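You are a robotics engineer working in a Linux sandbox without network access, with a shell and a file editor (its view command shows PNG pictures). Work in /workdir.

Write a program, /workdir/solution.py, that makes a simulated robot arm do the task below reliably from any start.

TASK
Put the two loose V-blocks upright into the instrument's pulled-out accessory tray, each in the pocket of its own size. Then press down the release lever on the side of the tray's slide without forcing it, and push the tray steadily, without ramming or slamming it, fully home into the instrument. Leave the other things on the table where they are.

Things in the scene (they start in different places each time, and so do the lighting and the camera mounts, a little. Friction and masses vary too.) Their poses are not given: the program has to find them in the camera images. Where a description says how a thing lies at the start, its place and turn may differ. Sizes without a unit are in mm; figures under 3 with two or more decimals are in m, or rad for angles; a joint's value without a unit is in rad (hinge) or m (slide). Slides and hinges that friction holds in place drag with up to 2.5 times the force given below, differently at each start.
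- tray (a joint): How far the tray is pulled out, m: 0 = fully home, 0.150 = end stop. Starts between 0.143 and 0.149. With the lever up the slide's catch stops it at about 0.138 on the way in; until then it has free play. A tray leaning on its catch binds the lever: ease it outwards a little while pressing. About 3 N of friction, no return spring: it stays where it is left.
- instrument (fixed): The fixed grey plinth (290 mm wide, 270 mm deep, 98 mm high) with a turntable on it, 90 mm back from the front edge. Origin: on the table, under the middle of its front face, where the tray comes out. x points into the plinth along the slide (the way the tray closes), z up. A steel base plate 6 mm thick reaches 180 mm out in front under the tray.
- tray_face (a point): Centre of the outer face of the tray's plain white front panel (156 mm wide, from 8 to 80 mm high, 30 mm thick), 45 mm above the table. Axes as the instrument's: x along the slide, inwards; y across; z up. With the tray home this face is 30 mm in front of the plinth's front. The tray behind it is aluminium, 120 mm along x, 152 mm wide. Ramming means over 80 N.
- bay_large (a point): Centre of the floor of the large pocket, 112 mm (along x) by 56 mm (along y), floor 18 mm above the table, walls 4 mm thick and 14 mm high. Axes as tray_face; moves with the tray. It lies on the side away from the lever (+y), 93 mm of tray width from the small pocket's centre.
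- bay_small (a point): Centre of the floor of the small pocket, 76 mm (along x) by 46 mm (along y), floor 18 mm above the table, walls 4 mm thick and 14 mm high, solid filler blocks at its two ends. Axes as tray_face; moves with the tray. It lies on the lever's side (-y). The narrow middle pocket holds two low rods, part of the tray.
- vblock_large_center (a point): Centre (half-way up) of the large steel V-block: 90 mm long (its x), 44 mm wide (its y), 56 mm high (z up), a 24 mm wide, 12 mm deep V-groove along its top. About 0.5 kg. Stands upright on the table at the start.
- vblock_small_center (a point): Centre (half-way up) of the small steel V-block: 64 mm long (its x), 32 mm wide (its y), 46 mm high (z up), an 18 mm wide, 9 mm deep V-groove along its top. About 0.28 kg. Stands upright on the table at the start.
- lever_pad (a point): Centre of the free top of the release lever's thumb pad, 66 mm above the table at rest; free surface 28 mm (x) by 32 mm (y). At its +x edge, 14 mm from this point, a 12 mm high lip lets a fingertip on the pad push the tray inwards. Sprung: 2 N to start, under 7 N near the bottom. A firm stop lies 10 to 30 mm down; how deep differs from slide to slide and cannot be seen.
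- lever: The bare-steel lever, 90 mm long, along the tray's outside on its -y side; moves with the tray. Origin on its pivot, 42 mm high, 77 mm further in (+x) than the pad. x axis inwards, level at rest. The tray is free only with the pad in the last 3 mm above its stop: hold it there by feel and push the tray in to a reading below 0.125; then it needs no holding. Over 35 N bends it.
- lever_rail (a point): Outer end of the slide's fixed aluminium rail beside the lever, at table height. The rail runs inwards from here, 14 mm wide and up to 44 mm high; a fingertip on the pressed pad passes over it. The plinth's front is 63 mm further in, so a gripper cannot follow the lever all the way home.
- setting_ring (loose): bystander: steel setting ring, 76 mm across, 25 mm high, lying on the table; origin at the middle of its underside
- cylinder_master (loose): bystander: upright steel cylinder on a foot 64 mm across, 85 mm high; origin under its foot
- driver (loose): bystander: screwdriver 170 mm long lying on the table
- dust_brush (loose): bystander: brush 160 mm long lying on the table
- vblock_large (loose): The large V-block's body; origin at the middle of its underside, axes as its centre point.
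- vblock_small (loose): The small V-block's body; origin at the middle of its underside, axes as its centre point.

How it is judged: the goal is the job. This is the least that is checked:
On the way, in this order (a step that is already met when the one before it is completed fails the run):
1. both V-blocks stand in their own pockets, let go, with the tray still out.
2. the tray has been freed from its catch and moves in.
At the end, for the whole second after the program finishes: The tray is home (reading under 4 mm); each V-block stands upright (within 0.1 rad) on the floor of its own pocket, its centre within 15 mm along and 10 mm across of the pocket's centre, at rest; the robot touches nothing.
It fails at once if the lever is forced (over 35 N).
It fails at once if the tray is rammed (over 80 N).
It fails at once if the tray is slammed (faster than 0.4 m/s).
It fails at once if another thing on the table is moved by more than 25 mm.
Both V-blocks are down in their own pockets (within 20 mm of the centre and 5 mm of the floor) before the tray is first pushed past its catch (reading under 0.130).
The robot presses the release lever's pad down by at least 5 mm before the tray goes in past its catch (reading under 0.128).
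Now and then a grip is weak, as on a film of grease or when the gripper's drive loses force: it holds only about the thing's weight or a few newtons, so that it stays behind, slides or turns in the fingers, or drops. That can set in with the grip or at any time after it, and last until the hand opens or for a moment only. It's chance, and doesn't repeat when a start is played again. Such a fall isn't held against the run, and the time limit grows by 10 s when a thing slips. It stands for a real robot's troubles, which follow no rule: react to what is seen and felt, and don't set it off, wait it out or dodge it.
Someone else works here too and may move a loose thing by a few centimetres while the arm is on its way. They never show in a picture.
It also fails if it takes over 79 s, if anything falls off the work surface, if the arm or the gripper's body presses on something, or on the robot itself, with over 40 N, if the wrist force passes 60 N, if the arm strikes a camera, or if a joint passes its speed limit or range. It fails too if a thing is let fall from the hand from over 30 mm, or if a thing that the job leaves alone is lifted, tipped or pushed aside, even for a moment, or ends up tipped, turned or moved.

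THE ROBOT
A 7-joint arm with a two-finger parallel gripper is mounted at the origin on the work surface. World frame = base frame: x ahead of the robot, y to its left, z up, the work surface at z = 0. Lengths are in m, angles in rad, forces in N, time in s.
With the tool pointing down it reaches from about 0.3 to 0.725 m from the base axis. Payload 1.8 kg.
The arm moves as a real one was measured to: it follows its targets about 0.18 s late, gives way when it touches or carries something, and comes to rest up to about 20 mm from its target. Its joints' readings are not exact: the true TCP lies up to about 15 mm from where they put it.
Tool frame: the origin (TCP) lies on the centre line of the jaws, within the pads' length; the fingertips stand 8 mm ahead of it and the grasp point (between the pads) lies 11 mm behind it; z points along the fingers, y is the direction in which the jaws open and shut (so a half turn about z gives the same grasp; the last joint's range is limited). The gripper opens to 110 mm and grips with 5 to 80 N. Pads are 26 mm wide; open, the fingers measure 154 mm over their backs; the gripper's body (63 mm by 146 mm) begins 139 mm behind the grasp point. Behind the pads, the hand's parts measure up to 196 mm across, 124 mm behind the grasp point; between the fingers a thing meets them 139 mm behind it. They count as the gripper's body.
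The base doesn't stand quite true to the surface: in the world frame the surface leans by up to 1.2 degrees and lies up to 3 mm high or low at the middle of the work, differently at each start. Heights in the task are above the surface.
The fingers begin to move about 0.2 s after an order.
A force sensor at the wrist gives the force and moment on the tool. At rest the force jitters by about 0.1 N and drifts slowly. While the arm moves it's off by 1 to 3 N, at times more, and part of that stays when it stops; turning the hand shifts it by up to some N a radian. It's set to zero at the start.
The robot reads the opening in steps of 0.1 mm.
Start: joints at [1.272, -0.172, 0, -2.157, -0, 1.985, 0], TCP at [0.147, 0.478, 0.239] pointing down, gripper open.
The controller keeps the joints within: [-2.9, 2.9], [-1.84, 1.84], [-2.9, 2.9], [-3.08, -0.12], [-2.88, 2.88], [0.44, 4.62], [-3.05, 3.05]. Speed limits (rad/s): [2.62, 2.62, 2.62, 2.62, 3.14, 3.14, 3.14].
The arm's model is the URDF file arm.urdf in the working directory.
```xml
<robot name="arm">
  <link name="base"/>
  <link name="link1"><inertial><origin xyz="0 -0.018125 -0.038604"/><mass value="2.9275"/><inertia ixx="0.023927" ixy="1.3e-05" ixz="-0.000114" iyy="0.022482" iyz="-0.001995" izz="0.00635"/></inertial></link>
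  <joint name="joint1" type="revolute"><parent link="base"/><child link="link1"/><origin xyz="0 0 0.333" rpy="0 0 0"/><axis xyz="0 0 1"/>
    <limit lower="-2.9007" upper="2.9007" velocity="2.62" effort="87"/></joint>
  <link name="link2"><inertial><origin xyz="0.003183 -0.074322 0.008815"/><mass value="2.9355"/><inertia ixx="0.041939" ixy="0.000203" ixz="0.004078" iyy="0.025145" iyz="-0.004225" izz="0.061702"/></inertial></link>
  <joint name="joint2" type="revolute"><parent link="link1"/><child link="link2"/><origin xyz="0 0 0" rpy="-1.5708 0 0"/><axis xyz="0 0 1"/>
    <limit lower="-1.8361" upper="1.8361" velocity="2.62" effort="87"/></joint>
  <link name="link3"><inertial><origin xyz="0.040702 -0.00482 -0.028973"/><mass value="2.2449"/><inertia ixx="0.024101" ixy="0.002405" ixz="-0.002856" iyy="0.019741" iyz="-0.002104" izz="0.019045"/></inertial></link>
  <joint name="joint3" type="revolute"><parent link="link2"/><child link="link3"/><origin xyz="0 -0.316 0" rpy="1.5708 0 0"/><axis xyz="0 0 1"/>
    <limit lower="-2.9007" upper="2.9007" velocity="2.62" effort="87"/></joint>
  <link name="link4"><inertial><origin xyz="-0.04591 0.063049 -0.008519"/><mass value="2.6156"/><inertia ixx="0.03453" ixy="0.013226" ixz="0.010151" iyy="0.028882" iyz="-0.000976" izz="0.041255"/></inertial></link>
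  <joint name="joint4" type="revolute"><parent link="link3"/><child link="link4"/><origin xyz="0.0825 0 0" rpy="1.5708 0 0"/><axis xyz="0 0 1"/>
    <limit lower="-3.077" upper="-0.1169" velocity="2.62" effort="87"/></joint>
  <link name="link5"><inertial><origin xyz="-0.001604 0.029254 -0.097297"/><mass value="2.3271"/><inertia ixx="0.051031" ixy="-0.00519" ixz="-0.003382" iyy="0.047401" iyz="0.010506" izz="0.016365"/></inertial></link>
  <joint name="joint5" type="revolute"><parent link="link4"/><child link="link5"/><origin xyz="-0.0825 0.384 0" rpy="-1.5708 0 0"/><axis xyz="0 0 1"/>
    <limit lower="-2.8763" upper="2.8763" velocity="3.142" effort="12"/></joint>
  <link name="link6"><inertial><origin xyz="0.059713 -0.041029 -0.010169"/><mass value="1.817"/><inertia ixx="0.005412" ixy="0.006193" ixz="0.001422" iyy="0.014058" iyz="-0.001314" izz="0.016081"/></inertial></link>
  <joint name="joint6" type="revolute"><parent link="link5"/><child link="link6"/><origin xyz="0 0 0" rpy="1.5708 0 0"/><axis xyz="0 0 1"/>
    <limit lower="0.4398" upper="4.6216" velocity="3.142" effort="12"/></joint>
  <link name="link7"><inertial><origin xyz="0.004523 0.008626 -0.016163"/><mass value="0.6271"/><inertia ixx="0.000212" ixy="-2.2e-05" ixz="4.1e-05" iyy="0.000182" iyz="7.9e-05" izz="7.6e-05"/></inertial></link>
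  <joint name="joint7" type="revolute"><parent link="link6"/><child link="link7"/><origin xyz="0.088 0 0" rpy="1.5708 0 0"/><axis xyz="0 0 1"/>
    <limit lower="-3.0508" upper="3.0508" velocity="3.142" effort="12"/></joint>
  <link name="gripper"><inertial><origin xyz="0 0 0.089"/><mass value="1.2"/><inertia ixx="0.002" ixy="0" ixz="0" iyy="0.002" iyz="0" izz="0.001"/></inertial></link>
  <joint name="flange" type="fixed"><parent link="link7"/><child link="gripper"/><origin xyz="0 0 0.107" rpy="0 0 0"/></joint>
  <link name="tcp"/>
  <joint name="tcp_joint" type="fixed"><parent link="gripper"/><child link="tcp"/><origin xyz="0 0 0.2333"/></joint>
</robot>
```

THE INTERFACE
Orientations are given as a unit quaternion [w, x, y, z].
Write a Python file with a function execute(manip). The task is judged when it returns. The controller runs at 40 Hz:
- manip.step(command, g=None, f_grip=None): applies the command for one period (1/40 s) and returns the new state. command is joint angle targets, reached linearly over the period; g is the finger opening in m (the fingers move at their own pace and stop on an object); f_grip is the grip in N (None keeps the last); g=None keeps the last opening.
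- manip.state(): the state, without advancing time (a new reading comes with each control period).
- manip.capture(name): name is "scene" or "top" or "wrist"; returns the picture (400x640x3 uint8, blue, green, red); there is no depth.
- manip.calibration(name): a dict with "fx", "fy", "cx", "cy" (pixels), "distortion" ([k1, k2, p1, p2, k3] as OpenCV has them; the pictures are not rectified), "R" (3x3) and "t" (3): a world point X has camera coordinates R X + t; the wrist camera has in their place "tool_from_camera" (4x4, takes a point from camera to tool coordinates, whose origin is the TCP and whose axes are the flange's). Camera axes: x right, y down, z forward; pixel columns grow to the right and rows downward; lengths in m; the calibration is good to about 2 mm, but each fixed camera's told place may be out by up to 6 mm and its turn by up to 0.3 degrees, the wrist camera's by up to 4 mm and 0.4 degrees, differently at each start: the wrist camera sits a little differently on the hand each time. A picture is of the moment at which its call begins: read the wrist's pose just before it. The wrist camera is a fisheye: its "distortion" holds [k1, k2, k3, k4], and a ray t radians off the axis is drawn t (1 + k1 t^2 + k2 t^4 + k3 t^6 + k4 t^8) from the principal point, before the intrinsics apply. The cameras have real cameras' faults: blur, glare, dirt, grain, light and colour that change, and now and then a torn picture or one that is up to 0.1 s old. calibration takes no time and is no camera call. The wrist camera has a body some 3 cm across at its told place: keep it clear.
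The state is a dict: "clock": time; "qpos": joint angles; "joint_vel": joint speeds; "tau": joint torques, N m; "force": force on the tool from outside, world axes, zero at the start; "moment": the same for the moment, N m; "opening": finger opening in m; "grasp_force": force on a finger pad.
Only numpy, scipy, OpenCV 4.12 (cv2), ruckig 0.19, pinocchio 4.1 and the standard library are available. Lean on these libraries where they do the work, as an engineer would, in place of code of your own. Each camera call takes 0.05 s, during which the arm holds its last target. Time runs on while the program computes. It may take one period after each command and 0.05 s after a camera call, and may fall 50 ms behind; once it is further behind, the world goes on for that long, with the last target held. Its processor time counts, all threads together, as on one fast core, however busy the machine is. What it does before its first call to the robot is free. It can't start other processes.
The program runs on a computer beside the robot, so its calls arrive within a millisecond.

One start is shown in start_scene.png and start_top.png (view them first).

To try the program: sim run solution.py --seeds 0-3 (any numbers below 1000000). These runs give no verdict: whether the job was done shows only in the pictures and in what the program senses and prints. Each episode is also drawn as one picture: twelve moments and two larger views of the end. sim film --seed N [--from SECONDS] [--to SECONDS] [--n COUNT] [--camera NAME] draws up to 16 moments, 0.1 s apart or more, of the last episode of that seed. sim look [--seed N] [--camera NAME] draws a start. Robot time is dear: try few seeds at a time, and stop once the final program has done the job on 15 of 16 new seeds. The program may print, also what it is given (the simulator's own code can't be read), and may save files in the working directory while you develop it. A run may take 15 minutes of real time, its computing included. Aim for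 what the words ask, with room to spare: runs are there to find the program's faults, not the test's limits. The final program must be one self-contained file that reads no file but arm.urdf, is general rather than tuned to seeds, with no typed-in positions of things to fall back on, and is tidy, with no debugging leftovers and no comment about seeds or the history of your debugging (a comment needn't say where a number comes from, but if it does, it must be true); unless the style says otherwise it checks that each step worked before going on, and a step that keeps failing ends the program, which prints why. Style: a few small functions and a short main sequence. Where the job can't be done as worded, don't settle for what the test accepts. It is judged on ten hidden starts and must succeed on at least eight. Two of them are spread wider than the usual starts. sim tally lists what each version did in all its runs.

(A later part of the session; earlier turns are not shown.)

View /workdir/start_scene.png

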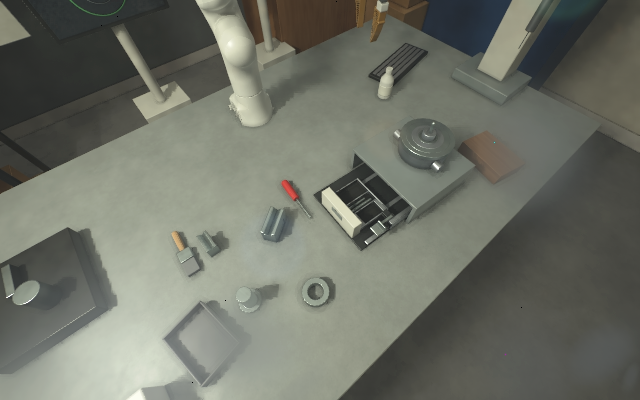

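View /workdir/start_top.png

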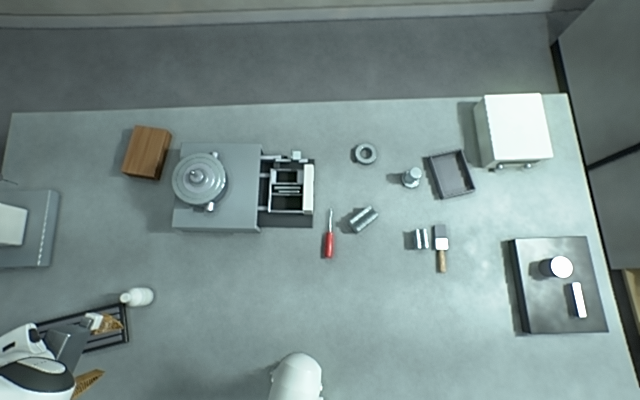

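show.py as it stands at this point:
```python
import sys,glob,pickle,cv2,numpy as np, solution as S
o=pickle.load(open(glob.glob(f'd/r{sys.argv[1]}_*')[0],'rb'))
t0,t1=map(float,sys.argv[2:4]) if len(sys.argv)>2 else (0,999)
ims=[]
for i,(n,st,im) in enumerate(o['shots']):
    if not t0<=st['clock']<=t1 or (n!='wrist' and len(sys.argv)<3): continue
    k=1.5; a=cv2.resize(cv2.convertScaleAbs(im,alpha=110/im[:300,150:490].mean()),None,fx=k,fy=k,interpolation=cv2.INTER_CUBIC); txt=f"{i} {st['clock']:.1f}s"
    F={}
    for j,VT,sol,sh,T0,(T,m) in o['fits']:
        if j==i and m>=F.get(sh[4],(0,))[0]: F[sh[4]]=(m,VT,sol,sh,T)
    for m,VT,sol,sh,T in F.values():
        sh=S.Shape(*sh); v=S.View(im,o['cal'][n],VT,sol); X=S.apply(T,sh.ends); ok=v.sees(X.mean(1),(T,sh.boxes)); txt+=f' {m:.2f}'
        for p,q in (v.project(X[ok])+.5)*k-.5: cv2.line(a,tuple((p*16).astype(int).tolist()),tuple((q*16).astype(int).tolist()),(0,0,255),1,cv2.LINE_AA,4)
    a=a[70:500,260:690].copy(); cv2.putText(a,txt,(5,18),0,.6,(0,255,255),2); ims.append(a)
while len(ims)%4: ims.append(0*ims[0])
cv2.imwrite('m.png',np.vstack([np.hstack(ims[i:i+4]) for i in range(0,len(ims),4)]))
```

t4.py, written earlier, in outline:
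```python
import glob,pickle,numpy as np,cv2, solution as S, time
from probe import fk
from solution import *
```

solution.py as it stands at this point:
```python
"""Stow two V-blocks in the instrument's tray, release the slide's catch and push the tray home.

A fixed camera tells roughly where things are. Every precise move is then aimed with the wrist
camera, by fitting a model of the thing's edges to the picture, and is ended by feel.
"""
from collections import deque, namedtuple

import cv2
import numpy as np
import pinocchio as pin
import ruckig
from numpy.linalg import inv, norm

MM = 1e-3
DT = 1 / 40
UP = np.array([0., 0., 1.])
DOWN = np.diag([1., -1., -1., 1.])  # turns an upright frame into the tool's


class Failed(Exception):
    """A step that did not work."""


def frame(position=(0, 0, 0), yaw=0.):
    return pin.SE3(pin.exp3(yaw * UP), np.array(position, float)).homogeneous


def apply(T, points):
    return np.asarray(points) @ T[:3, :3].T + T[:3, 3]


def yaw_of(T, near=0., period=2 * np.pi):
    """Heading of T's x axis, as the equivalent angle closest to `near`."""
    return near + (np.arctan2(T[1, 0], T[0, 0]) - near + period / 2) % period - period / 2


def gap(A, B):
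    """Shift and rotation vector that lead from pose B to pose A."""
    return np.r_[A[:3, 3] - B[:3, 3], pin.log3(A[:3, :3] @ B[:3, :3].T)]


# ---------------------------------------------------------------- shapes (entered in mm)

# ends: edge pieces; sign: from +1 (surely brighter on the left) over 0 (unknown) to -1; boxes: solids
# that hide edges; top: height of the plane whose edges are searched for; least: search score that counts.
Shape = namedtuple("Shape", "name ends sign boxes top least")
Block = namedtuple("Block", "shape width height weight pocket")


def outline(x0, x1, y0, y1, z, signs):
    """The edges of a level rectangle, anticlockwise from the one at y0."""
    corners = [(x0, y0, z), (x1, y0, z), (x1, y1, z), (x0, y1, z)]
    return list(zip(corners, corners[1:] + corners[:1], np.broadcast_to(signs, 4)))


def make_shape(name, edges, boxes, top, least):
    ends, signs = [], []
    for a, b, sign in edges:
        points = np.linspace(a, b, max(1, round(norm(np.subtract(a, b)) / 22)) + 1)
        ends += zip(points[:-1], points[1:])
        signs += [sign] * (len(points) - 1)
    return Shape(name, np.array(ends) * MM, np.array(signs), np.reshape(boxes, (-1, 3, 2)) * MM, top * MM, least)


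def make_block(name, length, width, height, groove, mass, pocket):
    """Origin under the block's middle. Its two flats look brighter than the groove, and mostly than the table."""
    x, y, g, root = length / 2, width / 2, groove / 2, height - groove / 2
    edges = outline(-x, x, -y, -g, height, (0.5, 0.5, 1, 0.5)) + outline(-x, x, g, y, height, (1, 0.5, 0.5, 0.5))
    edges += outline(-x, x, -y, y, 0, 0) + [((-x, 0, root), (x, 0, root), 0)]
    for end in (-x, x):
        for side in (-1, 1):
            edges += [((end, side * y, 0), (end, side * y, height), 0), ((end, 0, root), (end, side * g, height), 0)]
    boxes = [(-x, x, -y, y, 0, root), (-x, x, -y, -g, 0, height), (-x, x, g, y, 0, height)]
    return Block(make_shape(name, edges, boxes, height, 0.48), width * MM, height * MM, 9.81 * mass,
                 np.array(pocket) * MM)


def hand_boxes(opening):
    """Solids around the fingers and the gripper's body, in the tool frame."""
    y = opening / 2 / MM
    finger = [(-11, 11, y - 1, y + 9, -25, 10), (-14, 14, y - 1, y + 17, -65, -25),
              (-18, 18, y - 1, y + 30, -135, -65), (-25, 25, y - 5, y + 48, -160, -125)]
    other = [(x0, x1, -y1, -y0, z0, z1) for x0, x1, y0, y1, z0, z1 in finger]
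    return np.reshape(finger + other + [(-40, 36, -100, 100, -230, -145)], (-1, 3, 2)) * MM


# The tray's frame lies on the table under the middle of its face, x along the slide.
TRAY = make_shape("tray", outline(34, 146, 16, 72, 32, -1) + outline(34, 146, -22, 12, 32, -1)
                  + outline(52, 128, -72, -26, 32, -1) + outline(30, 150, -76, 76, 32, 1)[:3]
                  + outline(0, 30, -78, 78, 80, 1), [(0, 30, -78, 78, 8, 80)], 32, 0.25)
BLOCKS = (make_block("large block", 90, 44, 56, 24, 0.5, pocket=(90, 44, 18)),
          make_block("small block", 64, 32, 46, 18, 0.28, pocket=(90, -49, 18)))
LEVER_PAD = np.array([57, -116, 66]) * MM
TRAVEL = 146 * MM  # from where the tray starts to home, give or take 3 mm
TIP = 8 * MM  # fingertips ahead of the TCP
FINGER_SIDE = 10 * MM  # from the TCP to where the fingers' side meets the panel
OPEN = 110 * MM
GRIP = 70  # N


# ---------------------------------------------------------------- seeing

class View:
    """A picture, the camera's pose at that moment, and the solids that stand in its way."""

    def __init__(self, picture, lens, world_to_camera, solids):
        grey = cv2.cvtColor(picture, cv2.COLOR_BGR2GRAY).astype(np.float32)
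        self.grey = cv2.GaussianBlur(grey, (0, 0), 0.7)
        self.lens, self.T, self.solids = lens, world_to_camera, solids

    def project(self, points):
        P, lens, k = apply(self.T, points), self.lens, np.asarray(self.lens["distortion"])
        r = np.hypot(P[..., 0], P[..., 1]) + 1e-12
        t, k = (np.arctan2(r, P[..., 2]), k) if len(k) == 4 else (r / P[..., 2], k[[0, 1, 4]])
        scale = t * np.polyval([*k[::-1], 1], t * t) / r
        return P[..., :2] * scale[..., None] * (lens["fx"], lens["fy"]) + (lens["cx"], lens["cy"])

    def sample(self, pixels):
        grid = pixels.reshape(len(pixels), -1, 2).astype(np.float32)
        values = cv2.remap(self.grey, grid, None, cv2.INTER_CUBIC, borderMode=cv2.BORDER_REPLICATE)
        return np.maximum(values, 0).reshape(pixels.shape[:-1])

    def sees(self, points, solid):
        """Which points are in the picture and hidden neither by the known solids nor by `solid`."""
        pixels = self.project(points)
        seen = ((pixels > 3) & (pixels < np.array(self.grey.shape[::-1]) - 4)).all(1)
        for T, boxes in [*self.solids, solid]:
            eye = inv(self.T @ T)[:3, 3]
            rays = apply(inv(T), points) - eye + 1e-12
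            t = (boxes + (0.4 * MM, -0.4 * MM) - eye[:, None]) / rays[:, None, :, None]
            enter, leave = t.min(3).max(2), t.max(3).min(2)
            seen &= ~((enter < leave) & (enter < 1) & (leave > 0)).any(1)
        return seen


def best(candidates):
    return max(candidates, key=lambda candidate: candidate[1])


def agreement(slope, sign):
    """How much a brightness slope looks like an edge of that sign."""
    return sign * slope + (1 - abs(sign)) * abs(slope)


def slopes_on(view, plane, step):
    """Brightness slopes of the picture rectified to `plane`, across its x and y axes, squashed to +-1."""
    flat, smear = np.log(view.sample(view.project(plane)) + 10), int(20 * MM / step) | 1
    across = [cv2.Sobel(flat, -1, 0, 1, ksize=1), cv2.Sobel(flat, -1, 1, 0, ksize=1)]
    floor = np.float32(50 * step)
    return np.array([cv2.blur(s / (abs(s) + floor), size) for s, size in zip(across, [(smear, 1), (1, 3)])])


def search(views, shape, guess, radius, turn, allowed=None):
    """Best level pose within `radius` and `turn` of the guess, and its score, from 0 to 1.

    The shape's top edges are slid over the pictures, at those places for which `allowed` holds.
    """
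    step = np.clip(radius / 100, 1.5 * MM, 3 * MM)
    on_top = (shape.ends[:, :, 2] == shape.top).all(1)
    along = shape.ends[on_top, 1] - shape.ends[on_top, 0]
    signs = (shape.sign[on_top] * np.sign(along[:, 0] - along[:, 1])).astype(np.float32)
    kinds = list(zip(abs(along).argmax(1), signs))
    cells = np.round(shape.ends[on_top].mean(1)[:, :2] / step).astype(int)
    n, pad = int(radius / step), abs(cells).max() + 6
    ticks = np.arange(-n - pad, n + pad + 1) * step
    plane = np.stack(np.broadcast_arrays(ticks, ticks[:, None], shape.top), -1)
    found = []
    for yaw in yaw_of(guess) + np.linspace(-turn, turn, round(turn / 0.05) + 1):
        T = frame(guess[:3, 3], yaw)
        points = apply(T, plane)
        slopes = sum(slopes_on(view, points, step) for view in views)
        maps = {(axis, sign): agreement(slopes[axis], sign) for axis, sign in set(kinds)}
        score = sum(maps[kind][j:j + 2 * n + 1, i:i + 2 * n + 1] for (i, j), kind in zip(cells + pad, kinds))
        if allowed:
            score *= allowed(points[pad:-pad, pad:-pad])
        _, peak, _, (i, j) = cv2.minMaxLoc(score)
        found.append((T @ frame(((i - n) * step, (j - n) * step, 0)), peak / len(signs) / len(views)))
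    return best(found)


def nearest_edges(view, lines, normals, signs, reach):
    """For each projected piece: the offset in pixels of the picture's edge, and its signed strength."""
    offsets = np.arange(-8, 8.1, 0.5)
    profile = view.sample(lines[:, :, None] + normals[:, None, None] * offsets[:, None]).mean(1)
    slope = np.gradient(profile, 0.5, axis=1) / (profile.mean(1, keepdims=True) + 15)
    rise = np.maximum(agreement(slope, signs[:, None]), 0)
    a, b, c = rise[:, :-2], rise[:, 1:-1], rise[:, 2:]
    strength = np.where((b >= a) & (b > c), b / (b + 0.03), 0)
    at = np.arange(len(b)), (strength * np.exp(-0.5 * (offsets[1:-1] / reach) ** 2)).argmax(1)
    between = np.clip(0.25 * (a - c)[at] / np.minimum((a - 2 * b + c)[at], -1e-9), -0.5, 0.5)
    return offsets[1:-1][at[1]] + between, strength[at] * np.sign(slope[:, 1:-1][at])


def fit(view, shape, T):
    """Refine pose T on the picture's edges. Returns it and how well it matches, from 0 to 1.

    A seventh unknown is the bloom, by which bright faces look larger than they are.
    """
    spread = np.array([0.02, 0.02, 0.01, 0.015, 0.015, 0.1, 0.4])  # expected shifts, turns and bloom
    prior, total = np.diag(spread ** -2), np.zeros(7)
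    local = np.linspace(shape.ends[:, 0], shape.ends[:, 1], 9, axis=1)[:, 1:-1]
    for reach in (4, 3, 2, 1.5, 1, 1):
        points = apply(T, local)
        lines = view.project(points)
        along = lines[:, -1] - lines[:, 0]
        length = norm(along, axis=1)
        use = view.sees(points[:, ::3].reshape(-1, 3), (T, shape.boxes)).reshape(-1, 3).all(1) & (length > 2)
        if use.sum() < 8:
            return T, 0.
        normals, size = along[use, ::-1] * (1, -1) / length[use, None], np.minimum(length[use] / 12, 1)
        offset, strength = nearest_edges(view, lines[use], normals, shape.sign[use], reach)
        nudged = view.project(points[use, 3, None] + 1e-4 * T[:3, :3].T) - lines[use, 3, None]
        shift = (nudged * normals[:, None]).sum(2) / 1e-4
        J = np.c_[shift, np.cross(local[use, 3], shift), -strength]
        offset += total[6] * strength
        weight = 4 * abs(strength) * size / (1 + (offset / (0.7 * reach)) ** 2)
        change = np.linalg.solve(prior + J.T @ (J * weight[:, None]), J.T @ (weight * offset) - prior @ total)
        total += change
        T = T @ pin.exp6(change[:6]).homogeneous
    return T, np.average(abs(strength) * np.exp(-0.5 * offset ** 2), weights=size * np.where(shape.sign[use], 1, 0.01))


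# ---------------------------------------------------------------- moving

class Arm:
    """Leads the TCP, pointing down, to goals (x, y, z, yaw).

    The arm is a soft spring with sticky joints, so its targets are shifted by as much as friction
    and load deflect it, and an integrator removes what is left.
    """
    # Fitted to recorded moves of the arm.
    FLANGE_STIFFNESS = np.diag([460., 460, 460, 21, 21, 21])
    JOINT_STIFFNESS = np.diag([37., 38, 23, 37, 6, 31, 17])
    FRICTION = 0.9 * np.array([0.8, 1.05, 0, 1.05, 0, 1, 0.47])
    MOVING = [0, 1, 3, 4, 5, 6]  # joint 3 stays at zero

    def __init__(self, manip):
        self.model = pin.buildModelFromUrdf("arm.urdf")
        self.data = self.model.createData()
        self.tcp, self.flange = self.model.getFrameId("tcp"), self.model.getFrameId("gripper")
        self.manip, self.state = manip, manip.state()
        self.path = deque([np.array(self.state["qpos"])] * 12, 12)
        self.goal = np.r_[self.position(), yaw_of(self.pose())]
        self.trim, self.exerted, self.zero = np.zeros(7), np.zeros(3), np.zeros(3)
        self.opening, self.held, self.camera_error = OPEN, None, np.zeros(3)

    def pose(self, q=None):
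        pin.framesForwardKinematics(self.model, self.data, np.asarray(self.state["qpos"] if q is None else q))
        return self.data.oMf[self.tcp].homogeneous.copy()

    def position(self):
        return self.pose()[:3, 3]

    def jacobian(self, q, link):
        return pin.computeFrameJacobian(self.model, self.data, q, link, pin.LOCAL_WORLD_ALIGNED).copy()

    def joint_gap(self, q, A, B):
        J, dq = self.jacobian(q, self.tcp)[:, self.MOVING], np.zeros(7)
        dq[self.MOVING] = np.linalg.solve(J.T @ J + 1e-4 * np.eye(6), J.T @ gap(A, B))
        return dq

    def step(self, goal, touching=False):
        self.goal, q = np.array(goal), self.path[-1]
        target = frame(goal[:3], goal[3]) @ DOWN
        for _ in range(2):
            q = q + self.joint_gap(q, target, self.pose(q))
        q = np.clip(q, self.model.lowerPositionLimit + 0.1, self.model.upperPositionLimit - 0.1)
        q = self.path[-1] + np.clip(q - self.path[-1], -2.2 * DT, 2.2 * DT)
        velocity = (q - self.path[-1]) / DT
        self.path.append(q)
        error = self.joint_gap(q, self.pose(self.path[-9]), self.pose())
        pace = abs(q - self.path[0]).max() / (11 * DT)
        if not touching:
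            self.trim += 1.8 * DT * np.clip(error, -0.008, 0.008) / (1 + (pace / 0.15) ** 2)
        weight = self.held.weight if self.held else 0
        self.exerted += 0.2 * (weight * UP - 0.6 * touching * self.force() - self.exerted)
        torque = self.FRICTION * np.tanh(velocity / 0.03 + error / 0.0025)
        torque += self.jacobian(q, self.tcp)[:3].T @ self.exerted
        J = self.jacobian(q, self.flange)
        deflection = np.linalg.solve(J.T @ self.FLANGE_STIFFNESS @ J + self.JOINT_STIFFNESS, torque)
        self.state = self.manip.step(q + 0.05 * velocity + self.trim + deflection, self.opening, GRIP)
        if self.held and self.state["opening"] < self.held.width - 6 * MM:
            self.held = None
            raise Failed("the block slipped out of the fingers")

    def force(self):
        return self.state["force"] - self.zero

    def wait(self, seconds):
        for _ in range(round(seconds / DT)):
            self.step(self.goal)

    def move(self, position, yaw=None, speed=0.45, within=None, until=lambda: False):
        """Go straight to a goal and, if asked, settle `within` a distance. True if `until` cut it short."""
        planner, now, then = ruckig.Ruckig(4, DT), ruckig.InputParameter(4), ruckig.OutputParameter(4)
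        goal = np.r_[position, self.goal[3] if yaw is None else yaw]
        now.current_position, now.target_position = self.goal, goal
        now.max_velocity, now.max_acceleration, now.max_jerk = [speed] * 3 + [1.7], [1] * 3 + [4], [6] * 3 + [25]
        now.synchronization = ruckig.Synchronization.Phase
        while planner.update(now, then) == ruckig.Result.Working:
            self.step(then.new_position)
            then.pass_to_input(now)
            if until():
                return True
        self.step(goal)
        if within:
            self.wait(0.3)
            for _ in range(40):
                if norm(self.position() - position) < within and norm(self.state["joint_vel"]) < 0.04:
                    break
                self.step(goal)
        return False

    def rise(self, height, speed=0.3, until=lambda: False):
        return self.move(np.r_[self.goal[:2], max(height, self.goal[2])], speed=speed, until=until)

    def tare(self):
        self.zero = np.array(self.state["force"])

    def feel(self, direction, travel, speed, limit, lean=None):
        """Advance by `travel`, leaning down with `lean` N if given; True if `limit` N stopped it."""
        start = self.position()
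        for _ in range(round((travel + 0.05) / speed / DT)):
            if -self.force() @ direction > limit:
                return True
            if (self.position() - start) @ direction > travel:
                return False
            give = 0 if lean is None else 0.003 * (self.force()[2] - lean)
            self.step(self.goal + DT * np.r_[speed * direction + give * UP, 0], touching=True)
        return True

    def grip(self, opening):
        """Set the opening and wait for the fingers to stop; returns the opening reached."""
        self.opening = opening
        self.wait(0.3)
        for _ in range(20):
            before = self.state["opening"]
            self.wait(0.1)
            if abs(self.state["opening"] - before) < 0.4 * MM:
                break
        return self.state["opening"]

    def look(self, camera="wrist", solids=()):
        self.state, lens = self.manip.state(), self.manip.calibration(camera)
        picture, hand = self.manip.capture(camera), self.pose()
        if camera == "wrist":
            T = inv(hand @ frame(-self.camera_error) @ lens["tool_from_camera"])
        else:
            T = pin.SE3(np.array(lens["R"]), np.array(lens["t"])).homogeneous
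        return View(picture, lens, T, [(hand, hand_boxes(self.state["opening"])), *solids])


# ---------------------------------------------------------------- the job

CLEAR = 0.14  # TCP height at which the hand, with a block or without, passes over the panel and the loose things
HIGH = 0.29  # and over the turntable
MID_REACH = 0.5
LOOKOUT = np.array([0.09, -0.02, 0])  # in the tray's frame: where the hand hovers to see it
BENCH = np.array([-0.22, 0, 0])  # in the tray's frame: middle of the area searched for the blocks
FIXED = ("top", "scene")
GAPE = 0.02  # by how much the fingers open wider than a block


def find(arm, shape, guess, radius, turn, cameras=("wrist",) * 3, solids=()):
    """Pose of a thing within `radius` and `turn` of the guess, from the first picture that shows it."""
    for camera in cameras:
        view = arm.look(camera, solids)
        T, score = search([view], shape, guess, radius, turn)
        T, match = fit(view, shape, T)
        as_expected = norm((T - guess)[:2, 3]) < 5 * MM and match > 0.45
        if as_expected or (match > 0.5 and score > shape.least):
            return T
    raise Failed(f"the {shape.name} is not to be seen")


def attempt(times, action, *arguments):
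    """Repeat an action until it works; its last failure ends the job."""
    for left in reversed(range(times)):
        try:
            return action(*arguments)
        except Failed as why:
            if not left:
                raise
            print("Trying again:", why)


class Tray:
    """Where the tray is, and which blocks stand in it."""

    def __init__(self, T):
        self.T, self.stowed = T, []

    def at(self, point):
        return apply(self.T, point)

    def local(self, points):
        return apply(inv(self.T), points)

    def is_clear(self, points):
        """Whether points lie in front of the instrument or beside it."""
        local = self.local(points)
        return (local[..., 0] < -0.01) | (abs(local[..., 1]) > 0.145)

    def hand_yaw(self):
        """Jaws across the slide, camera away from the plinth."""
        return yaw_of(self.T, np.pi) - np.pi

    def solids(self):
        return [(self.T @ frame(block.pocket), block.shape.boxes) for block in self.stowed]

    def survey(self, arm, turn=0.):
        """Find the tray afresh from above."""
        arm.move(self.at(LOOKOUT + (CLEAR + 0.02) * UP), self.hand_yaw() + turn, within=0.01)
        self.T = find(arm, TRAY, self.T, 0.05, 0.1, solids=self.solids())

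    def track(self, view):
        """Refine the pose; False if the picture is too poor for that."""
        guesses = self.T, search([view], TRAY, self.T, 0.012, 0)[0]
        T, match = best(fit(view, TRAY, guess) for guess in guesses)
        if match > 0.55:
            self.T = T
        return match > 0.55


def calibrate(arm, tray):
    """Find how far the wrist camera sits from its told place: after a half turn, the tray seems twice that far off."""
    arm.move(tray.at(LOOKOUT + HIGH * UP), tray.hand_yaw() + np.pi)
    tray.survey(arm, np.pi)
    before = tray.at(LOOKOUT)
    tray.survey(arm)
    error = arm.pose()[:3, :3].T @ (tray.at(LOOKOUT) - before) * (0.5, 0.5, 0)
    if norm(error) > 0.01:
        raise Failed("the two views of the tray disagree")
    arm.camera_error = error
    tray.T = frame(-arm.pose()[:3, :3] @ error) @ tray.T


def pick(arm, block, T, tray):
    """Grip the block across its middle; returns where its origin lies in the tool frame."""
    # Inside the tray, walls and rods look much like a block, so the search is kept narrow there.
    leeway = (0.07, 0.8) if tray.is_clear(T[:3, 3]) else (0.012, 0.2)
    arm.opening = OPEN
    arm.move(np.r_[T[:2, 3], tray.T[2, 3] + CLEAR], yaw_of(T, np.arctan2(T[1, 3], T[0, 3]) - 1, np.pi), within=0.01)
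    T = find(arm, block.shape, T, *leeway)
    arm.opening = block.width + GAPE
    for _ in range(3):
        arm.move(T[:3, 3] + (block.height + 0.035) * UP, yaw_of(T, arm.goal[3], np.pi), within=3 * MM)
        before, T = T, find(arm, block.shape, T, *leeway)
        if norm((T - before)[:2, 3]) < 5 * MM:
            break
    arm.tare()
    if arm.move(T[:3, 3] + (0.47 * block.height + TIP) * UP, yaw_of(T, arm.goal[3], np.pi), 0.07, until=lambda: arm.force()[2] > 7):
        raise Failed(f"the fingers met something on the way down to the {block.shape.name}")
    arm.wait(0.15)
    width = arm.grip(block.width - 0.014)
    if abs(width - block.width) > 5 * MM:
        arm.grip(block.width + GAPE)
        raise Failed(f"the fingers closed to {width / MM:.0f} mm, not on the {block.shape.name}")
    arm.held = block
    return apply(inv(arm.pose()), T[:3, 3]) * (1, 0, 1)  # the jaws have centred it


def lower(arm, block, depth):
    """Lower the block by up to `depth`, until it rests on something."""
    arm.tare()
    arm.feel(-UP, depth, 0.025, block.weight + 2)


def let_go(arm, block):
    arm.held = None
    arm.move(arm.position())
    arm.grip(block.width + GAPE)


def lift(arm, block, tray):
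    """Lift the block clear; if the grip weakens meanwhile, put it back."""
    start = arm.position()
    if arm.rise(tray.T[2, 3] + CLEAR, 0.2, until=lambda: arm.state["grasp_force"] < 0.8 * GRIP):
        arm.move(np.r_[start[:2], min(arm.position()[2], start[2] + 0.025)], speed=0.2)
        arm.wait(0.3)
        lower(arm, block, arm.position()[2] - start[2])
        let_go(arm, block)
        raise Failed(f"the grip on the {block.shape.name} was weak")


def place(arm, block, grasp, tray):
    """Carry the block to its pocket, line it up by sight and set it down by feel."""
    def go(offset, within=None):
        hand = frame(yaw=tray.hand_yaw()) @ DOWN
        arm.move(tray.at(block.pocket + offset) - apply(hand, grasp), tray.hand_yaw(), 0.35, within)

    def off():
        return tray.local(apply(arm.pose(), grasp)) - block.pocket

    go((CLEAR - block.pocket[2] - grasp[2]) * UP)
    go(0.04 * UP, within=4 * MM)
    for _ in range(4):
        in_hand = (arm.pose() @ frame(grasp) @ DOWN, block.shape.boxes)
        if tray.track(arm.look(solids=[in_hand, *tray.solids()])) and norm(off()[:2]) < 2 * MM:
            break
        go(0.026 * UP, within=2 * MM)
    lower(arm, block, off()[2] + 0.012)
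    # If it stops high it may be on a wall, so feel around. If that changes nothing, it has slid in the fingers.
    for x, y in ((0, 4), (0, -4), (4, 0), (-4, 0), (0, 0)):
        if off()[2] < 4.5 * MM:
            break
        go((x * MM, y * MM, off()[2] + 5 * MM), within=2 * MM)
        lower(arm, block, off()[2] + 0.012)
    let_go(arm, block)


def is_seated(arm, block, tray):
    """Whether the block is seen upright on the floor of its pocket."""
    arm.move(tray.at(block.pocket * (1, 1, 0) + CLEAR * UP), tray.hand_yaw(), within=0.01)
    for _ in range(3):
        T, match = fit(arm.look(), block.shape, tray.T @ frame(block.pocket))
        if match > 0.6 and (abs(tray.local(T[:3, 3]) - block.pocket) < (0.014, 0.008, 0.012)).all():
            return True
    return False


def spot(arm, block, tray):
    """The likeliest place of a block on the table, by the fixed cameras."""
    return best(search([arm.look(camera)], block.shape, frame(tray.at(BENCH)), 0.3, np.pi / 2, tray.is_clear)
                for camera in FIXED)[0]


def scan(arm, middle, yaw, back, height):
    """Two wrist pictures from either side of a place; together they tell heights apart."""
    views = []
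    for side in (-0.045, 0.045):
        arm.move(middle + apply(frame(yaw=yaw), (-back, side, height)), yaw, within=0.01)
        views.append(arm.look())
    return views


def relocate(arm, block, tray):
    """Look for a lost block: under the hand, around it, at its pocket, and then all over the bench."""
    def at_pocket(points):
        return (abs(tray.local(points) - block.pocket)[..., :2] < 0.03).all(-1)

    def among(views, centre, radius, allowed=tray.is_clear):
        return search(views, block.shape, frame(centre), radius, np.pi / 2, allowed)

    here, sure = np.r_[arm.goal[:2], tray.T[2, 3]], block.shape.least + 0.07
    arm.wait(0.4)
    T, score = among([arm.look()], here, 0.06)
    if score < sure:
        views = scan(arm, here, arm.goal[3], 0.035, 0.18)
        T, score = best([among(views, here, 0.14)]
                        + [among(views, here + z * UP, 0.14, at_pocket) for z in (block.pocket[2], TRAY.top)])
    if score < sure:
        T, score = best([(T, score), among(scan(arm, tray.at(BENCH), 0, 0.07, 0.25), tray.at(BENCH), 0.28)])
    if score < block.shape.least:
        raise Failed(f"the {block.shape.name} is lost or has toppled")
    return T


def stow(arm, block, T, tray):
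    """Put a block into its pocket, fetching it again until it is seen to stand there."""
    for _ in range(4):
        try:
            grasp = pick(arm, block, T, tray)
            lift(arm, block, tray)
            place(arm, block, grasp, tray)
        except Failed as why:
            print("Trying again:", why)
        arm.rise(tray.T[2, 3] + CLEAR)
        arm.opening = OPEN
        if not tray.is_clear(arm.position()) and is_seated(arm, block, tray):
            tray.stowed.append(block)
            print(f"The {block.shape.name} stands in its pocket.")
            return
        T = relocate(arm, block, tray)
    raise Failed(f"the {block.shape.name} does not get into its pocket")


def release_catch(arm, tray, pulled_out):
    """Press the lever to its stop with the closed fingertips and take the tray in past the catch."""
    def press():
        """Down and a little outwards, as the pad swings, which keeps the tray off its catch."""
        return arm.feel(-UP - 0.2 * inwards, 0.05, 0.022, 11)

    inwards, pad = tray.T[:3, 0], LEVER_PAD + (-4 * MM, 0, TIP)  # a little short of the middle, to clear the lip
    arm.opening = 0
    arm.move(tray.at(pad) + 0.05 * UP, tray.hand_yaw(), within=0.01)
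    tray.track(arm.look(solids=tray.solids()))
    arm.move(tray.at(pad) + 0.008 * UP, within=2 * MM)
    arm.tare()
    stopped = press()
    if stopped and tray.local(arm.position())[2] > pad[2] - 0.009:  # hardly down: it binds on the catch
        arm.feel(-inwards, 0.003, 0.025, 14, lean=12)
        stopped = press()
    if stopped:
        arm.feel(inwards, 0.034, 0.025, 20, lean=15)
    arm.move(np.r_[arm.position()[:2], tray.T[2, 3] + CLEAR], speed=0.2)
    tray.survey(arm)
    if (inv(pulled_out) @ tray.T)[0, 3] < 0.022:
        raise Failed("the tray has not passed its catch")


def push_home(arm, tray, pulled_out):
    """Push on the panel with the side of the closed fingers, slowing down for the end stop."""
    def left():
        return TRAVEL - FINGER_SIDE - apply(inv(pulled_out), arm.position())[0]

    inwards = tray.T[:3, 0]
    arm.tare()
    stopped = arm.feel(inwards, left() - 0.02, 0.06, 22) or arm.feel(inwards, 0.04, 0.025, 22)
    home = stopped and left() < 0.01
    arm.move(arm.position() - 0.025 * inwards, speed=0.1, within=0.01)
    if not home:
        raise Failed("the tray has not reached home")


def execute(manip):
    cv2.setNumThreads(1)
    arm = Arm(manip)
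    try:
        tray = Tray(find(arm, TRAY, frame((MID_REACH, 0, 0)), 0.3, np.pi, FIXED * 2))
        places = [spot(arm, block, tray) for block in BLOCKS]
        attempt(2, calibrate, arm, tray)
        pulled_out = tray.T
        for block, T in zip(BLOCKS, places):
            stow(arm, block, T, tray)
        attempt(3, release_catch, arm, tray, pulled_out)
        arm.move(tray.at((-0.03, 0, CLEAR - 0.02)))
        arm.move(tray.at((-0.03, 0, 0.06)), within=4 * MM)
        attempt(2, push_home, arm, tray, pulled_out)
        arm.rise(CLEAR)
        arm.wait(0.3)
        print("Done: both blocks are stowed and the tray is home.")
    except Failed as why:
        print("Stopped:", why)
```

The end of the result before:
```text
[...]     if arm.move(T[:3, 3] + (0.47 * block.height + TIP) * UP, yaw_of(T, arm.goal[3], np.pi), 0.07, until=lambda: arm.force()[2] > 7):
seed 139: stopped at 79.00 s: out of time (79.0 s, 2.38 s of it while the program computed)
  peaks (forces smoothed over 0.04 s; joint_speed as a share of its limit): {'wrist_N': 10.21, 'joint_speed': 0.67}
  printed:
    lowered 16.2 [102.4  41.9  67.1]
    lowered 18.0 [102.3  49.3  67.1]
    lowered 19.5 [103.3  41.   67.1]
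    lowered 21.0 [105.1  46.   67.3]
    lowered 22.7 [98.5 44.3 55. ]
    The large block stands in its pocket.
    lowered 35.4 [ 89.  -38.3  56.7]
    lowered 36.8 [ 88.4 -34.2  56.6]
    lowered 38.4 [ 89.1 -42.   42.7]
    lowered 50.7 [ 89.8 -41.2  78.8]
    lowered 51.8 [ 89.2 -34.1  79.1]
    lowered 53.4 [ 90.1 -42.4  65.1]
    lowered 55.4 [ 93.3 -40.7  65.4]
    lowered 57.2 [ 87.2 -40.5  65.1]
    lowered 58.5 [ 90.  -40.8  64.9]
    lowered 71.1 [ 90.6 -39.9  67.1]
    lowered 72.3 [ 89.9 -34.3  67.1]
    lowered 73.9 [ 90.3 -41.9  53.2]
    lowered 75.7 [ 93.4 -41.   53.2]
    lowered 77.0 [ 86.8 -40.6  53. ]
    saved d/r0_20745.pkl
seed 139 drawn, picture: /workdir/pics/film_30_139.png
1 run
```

```bash
cd /workdir; python3 show.py 0 38 70
```

View /workdir/m.png

```text
Traceback (most recent call last):
  File "/workdir/show.py", line 2, in <module>
    o=pickle.load(open(glob.glob(f'd/r{sys.argv[1]}_*')[0],'rb'))
                       ~~~~~~~~~~~~~~~~~~~~~~~~~~~~~~~~^^^
IndexError: list index out of range
```

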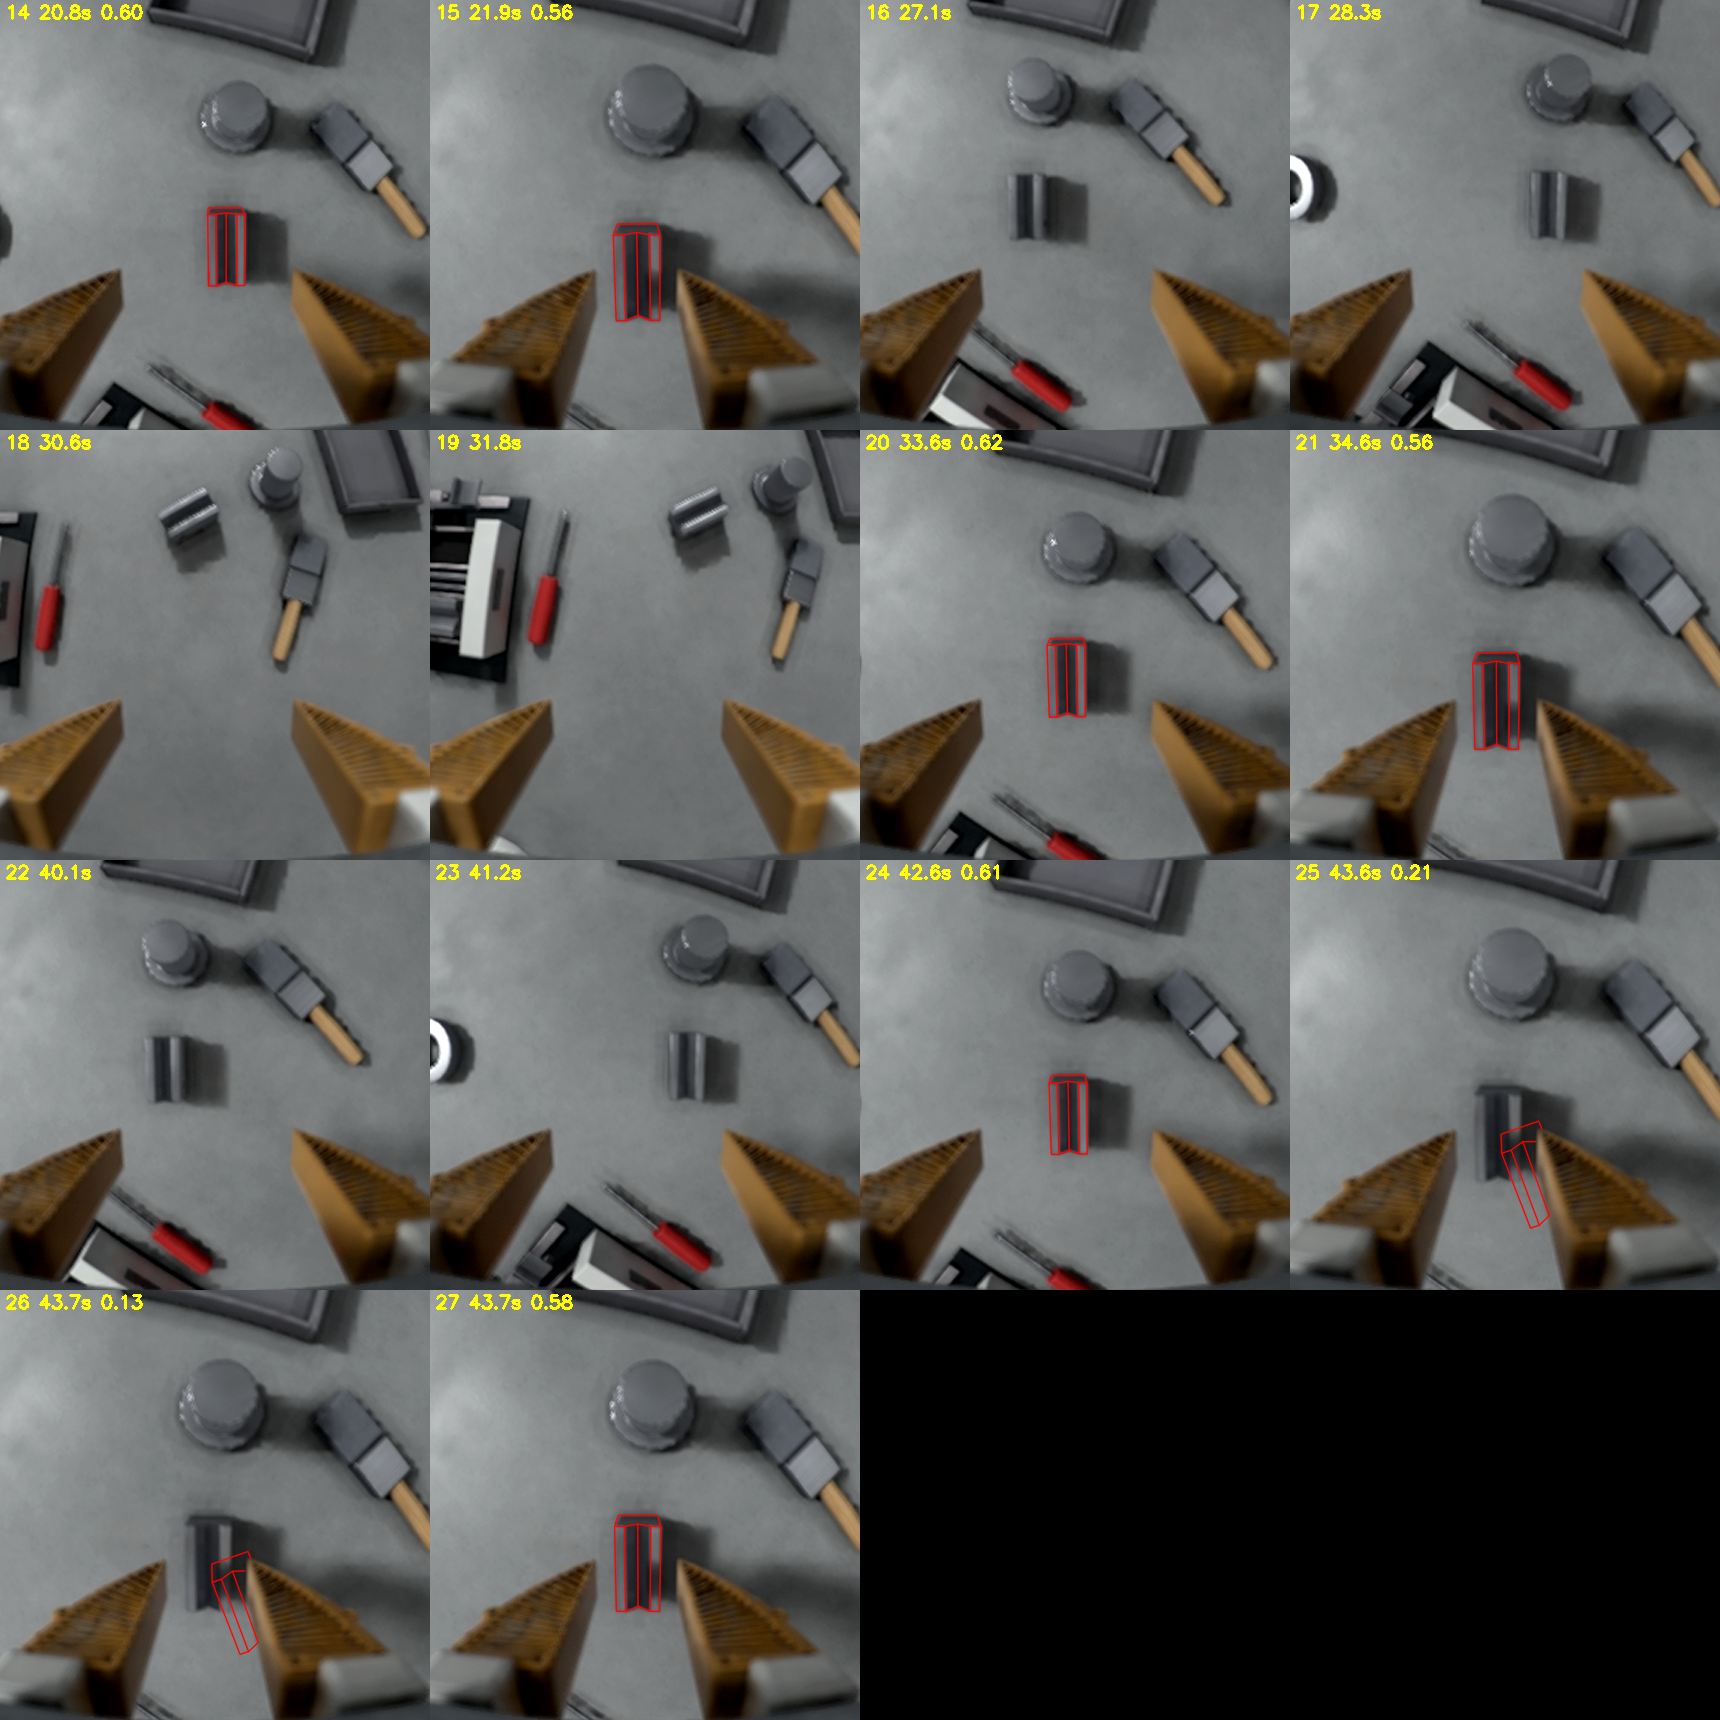

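```bash
cd /workdir; python3 - <<'E'
s=open('solution.py').read()
def rep(a,b):
    global s
    assert a in s,a
    s=s.replace(a,b)
def between(a,b,new):
    global s
    i=s.index(a); j=s.index(b,i); s=s[:i]+new+s[j:]
between("    for _ in range(3):\n        T, match = fit(arm.look()","def spot(",'''    for _ in range(3):
        view = arm.look()
        T, match = best(fit(view, block.shape, tray.T @ frame(block.pocket + (x, y, 0)))
                        for x in (-0.006, 0, 0.006) for y in (-0.005, 0, 0.005))
        if match > 0.65 and (abs(tray.local(T[:3, 3]) - block.pocket) < (0.015, 0.01, 0.012)).all():
            return True
    return False


''')
between("def pick(","    arm.wait(0.15)",'''def pick(arm, block, T, tray):
    """Grip the block across its middle; returns where its origin lies in the tool frame."""
    def see(guess):
        """Inside the tray, walls and rods look much like a block, so little leeway is given there."""
        found = find(arm, block.shape, guess, *((0.07, 0.8) if tray.is_clear(guess[:3, 3]) else (0.012, 0.2)))
        found[2, 3] = min(found[2, 3], tray.T[2, 3] + IN_TRAY)
        return found

    arm.opening = OPEN
    yaw = yaw_of(T, np.arctan2(T[1, 3], T[0, 3]) - 1, np.pi)  # of the two grasps, the one that suits the last joint
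    arm.move(np.r_[T[:2, 3], tray.T[2, 3] + CLEAR], yaw, within=0.01)
    T = see(T)
    arm.opening = block.width + GAPE
    for _ in range(3):
        arm.move(T[:3, 3] + (block.height + 0.035) * UP, yaw_of(T, yaw, np.pi), within=3 * MM)
        before, T = T, see(T)
        if norm((T - before)[:2, 3]) < 5 * MM:
            break
    arm.tare()
    around = T[:3, 3] + (0.47 * block.height + TIP) * UP
    if arm.move(around, yaw_of(T, yaw, np.pi), 0.07, until=lambda: arm.force()[2] > 7):
        raise Failed(f"the fingers met something on the way down to the {block.shape.name}")
''')
rep('''best([among(views, here, 0.14)]
                        + [among(views, here + z * UP, 0.14, at_pocket) for z in (block.pocket[2], TRAY.top)])''','best([among(views, here, 0.14), among(views, here + IN_TRAY * UP, 0.14, at_pocket)])')
rep("MID_REACH = 0.5\n","IN_TRAY = 0.024  # between a pocket's floor and its rim, on either of which a dropped block may stand\nMID_REACH = 0.5  # from the base to the middle of the arm's reach\n")
rep('FIXED = ("top", "scene")','FIXED = ("top", "scene")  # cameras')
open('solution.py','w').write(s)
E
cat > t8.py <<'E'
from t4 import *
rng=np.random.default_rng(0)
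for f in sorted(glob.glob('old/r*')):
    o=pickle.load(open(f,'rb'))
    for j,VT,sol,sh,T0,(T,m) in o['fits']:
        n,st,_=o['shots'][j]
        if n!='wrist': continue
        v=view(o,j)
        if round(sh[3]*1e3)==32: tr=T
        near=apply(inv(tr),fk(st['qpos'])[:3,3])
        if st['opening']>.1 and near[0]>0 and j<26:
            out=[]
            for b in BLOCKS:
                r=''
                for d in [(0,0),(0,.007),(0,-.007),(.006,0),(-.006,0)]:
                    t=Tray(tr@frame((*d,0))); t0=time.time()
                    U,m=best(fit(v,b.shape,t.T@frame(b.pocket+(x,y,0))) for x in(-.006,0,.006) for y in(-.005,0,.005)); e=t.local(U[:3,3])-b.pocket
                    r+=f"{'Y' if m>.65 and (abs(e)<(.015,.01,.012)).all() else '-'}{m:.2f}/{e[2]*1e3:.0f} "
                out.append(r)
            print(f[4:6],j,round(near[1]*1e3),*out,sep=' | ')
print(time.time()-t0)
E
python3 t8.py
```

```text
r0 | 3 | -20 | -0.46/13 -0.38/4 -0.42/-8 -0.41/11 -0.46/13  | -0.46/23 -0.61/-15 -0.56/-29 -0.46/23 -0.50/21 
r1 | 3 | -19 | -0.49/6 -0.50/4 -0.44/15 -0.49/-3 -0.49/6  | -0.55/-8 -0.54/-23 -0.56/-22 -0.47/5 -0.55/-8 
r1 | 9 | 42 | Y0.87/-5 Y0.86/-5 Y0.86/-5 Y0.87/-5 Y0.87/-5  | -0.65/20 -0.65/19 -0.55/10 -0.65/20 -0.61/18 
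r1 | 15 | -52 | Y0.77/5 Y0.79/-3 Y0.77/5 Y0.77/5 Y0.77/5  | Y0.86/1 Y0.86/1 Y0.86/1 Y0.86/1 Y0.86/1 
r2 | 3 | -22 | -0.49/9 -0.49/9 -0.45/9 -0.49/9 -0.47/-0  | -0.47/23 -0.48/2 -0.55/-18 -0.45/7 -0.47/23 
r2 | 9 | 43 | Y0.86/-0 Y0.85/-1 Y0.85/-1 Y0.86/-0 Y0.85/-1  | -0.60/18 -0.61/18 -0.49/-5 -0.60/18 -0.57/-6 
r2 | 15 | -51 | Y0.76/2 -0.76/2 Y0.76/2 Y0.76/2 Y0.76/2  | Y0.85/-1 Y0.85/-1 Y0.85/-1 Y0.84/-0 Y0.85/-1 
r3 | 3 | -12 | -0.44/14 -0.44/10 -0.39/3 -0.46/9 -0.44/10  | -0.46/3 -0.56/-14 -0.58/-16 -0.46/3 -0.47/15 
r3 | 9 | 45 | Y0.78/-1 Y0.78/-1 Y0.78/-1 Y0.78/-1 Y0.78/-1  | -0.65/15 -0.63/15 -0.63/-23 -0.65/15 -0.64/-23 
r3 | 10 | 8 | Y0.75/0 Y0.75/0 Y0.75/0 Y0.74/0 Y0.75/0  | -0.49/-5 -0.48/-10 -0.49/-5 -0.49/-5 -0.49/-5 
r3 | 18 | 43 | Y0.79/-2 Y0.79/-2 Y0.79/-2 Y0.80/-2 Y0.72/-5  | -0.65/14 -0.62/14 -0.65/15 -0.65/14 -0.57/-21 
r3 | 24 | -50 | Y0.76/2 Y0.75/-6 Y0.76/2 Y0.76/2 Y0.72/5  | Y0.80/5 Y0.80/5 Y0.80/5 Y0.80/5 Y0.80/5 
r3 | 25 | -49 | Y0.76/2 Y0.73/-3 Y0.76/2 Y0.76/2 Y0.70/4  | Y0.81/4 Y0.81/4 Y0.81/4 Y0.81/4 Y0.81/4 
r4 | 3 | -14 | -0.51/12 -0.51/12 -0.46/6 -0.51/12 -0.50/10  | -0.58/-7 -0.53/8 -0.59/-7 -0.51/-1 -0.58/-7 
r4 | 12 | 42 | Y0.86/-3 Y0.86/-3 Y0.86/-3 Y0.86/-3 Y0.86/-3  | -0.64/20 -0.64/19 -0.69/-22 -0.65/15 -0.65/17 
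r4 | 21 | -52 | Y0.88/0 Y0.87/-8 Y0.88/0 Y0.87/0 Y0.88/0  | Y0.88/1 Y0.88/2 Y0.88/1 Y0.88/-3 Y0.88/1 
0.05926871299743652
```

```bash
cd /workdir; sed -i 's/if match > 0.65 and/if match > 0.62 and/' solution.py; awk 'length>120' solution.py; md5sum solution.py; sim run solution.py --seeds 2000-2007
```

```text
c181d510188f9afa976078959abcf083  solution.py
seed 2000: ran (47.68 s, 0.95 s of it while the program computed)
  peaks (forces smoothed over 0.04 s; joint_speed as a share of its limit): {'wrist_N': 23.64, 'joint_speed': 0.71}; upsets: ['vblock_large was moved 18 mm at 7.6 s']
  printed:
    The large block stands in its pocket.
    The small block stands in its pocket.
    Done: both blocks are stowed and the tray is home.
seed 2001: ran (47.68 s, 1.03 s of it while the program computed)
  peaks (forces smoothed over 0.04 s; joint_speed as a share of its limit): {'wrist_N': 23.28, 'joint_speed': 0.71}
  printed:
    The large block stands in its pocket.
    The small block stands in its pocket.
    Done: both blocks are stowed and the tray is home.
seed 2002: ran (48.52 s, 0.99 s of it while the program computed)
  peaks (forces smoothed over 0.04 s; joint_speed as a share of its limit): {'wrist_N': 23.67, 'joint_speed': 0.71}
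  printed:
    The large block stands in its pocket.
    The small block stands in its pocket.
    Done: both blocks are stowed and the tray is home.
seed 2003: ran (49.42 s, 0.94 s of it while the program computed)
  peaks (forces smoothed over 0.04 s; joint_speed as a share of its limit): {'wrist_N': 23.44, 'joint_speed': 0.71}
  printed:
    The large block stands in its pocket.
    The small block stands in its pocket.
    Done: both blocks are stowed and the tray is home.
seed 2004: ran (47.56 s, 0.91 s of it while the program computed)
  peaks (forces smoothed over 0.04 s; joint_speed as a share of its limit): {'wrist_N': 23.83, 'joint_speed': 0.55}; upsets: ['vblock_large was moved 35 mm at 7.3 s']
  printed:
    The large block stands in its pocket.
    The small block stands in its pocket.
    Done: both blocks are stowed and the tray is home.
seed 2005: ran (48.11 s, 0.98 s of it while the program computed)
  peaks (forces smoothed over 0.04 s; joint_speed as a share of its limit): {'wrist_N': 23.47, 'joint_speed': 0.64}; upsets: ['vblock_large was moved 27 mm at 7.9 s']
  printed:
    The large block stands in its pocket.
    The small block stands in its pocket.
    Done: both blocks are stowed and the tray is home.
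seed 2006: ran (64.94 s, 0.94 s of it while the program computed)
  peaks (forces smoothed over 0.04 s; joint_speed as a share of its limit): {'wrist_N': 24.37, 'joint_speed': 0.71}; upsets: ['vblock_large was moved 24 mm at 7.2 s']
  printed:
    Trying again: the grip on the large block was weak
    The large block stands in its pocket.
    Trying again: the grip on the small block was weak
    The small block stands in its pocket.
    Done: both blocks are stowed and the tray is home.
seed 2007: ran (49.0 s, 0.92 s of it while the program computed)
  peaks (forces smoothed over 0.04 s; joint_speed as a share of its limit): {'wrist_N': 23.61, 'joint_speed': 0.57}; upsets: ['vblock_large was moved 34 mm at 7.7 s']
  printed:
    The large block stands in its pocket.
    The small block stands in its pocket.
    Done: both blocks are stowed and the tray is home.
seed 2000 drawn, picture: /workdir/pics/film_38_2000.png
seed 2001 drawn, picture: /workdir/pics/film_38_2001.png
seed 2002 drawn, picture: /workdir/pics/film_38_2002.png
seed 2003 drawn, picture: /workdir/pics/film_38_2003.png
seed 2004 drawn, picture: /workdir/pics/film_38_2004.png
seed 2005 drawn, picture: /workdir/pics/film_38_2005.png
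seed 2006 drawn, picture: /workdir/pics/film_38_2006.png
seed 2007 drawn, picture: /workdir/pics/film_38_2007.png
8 run
```

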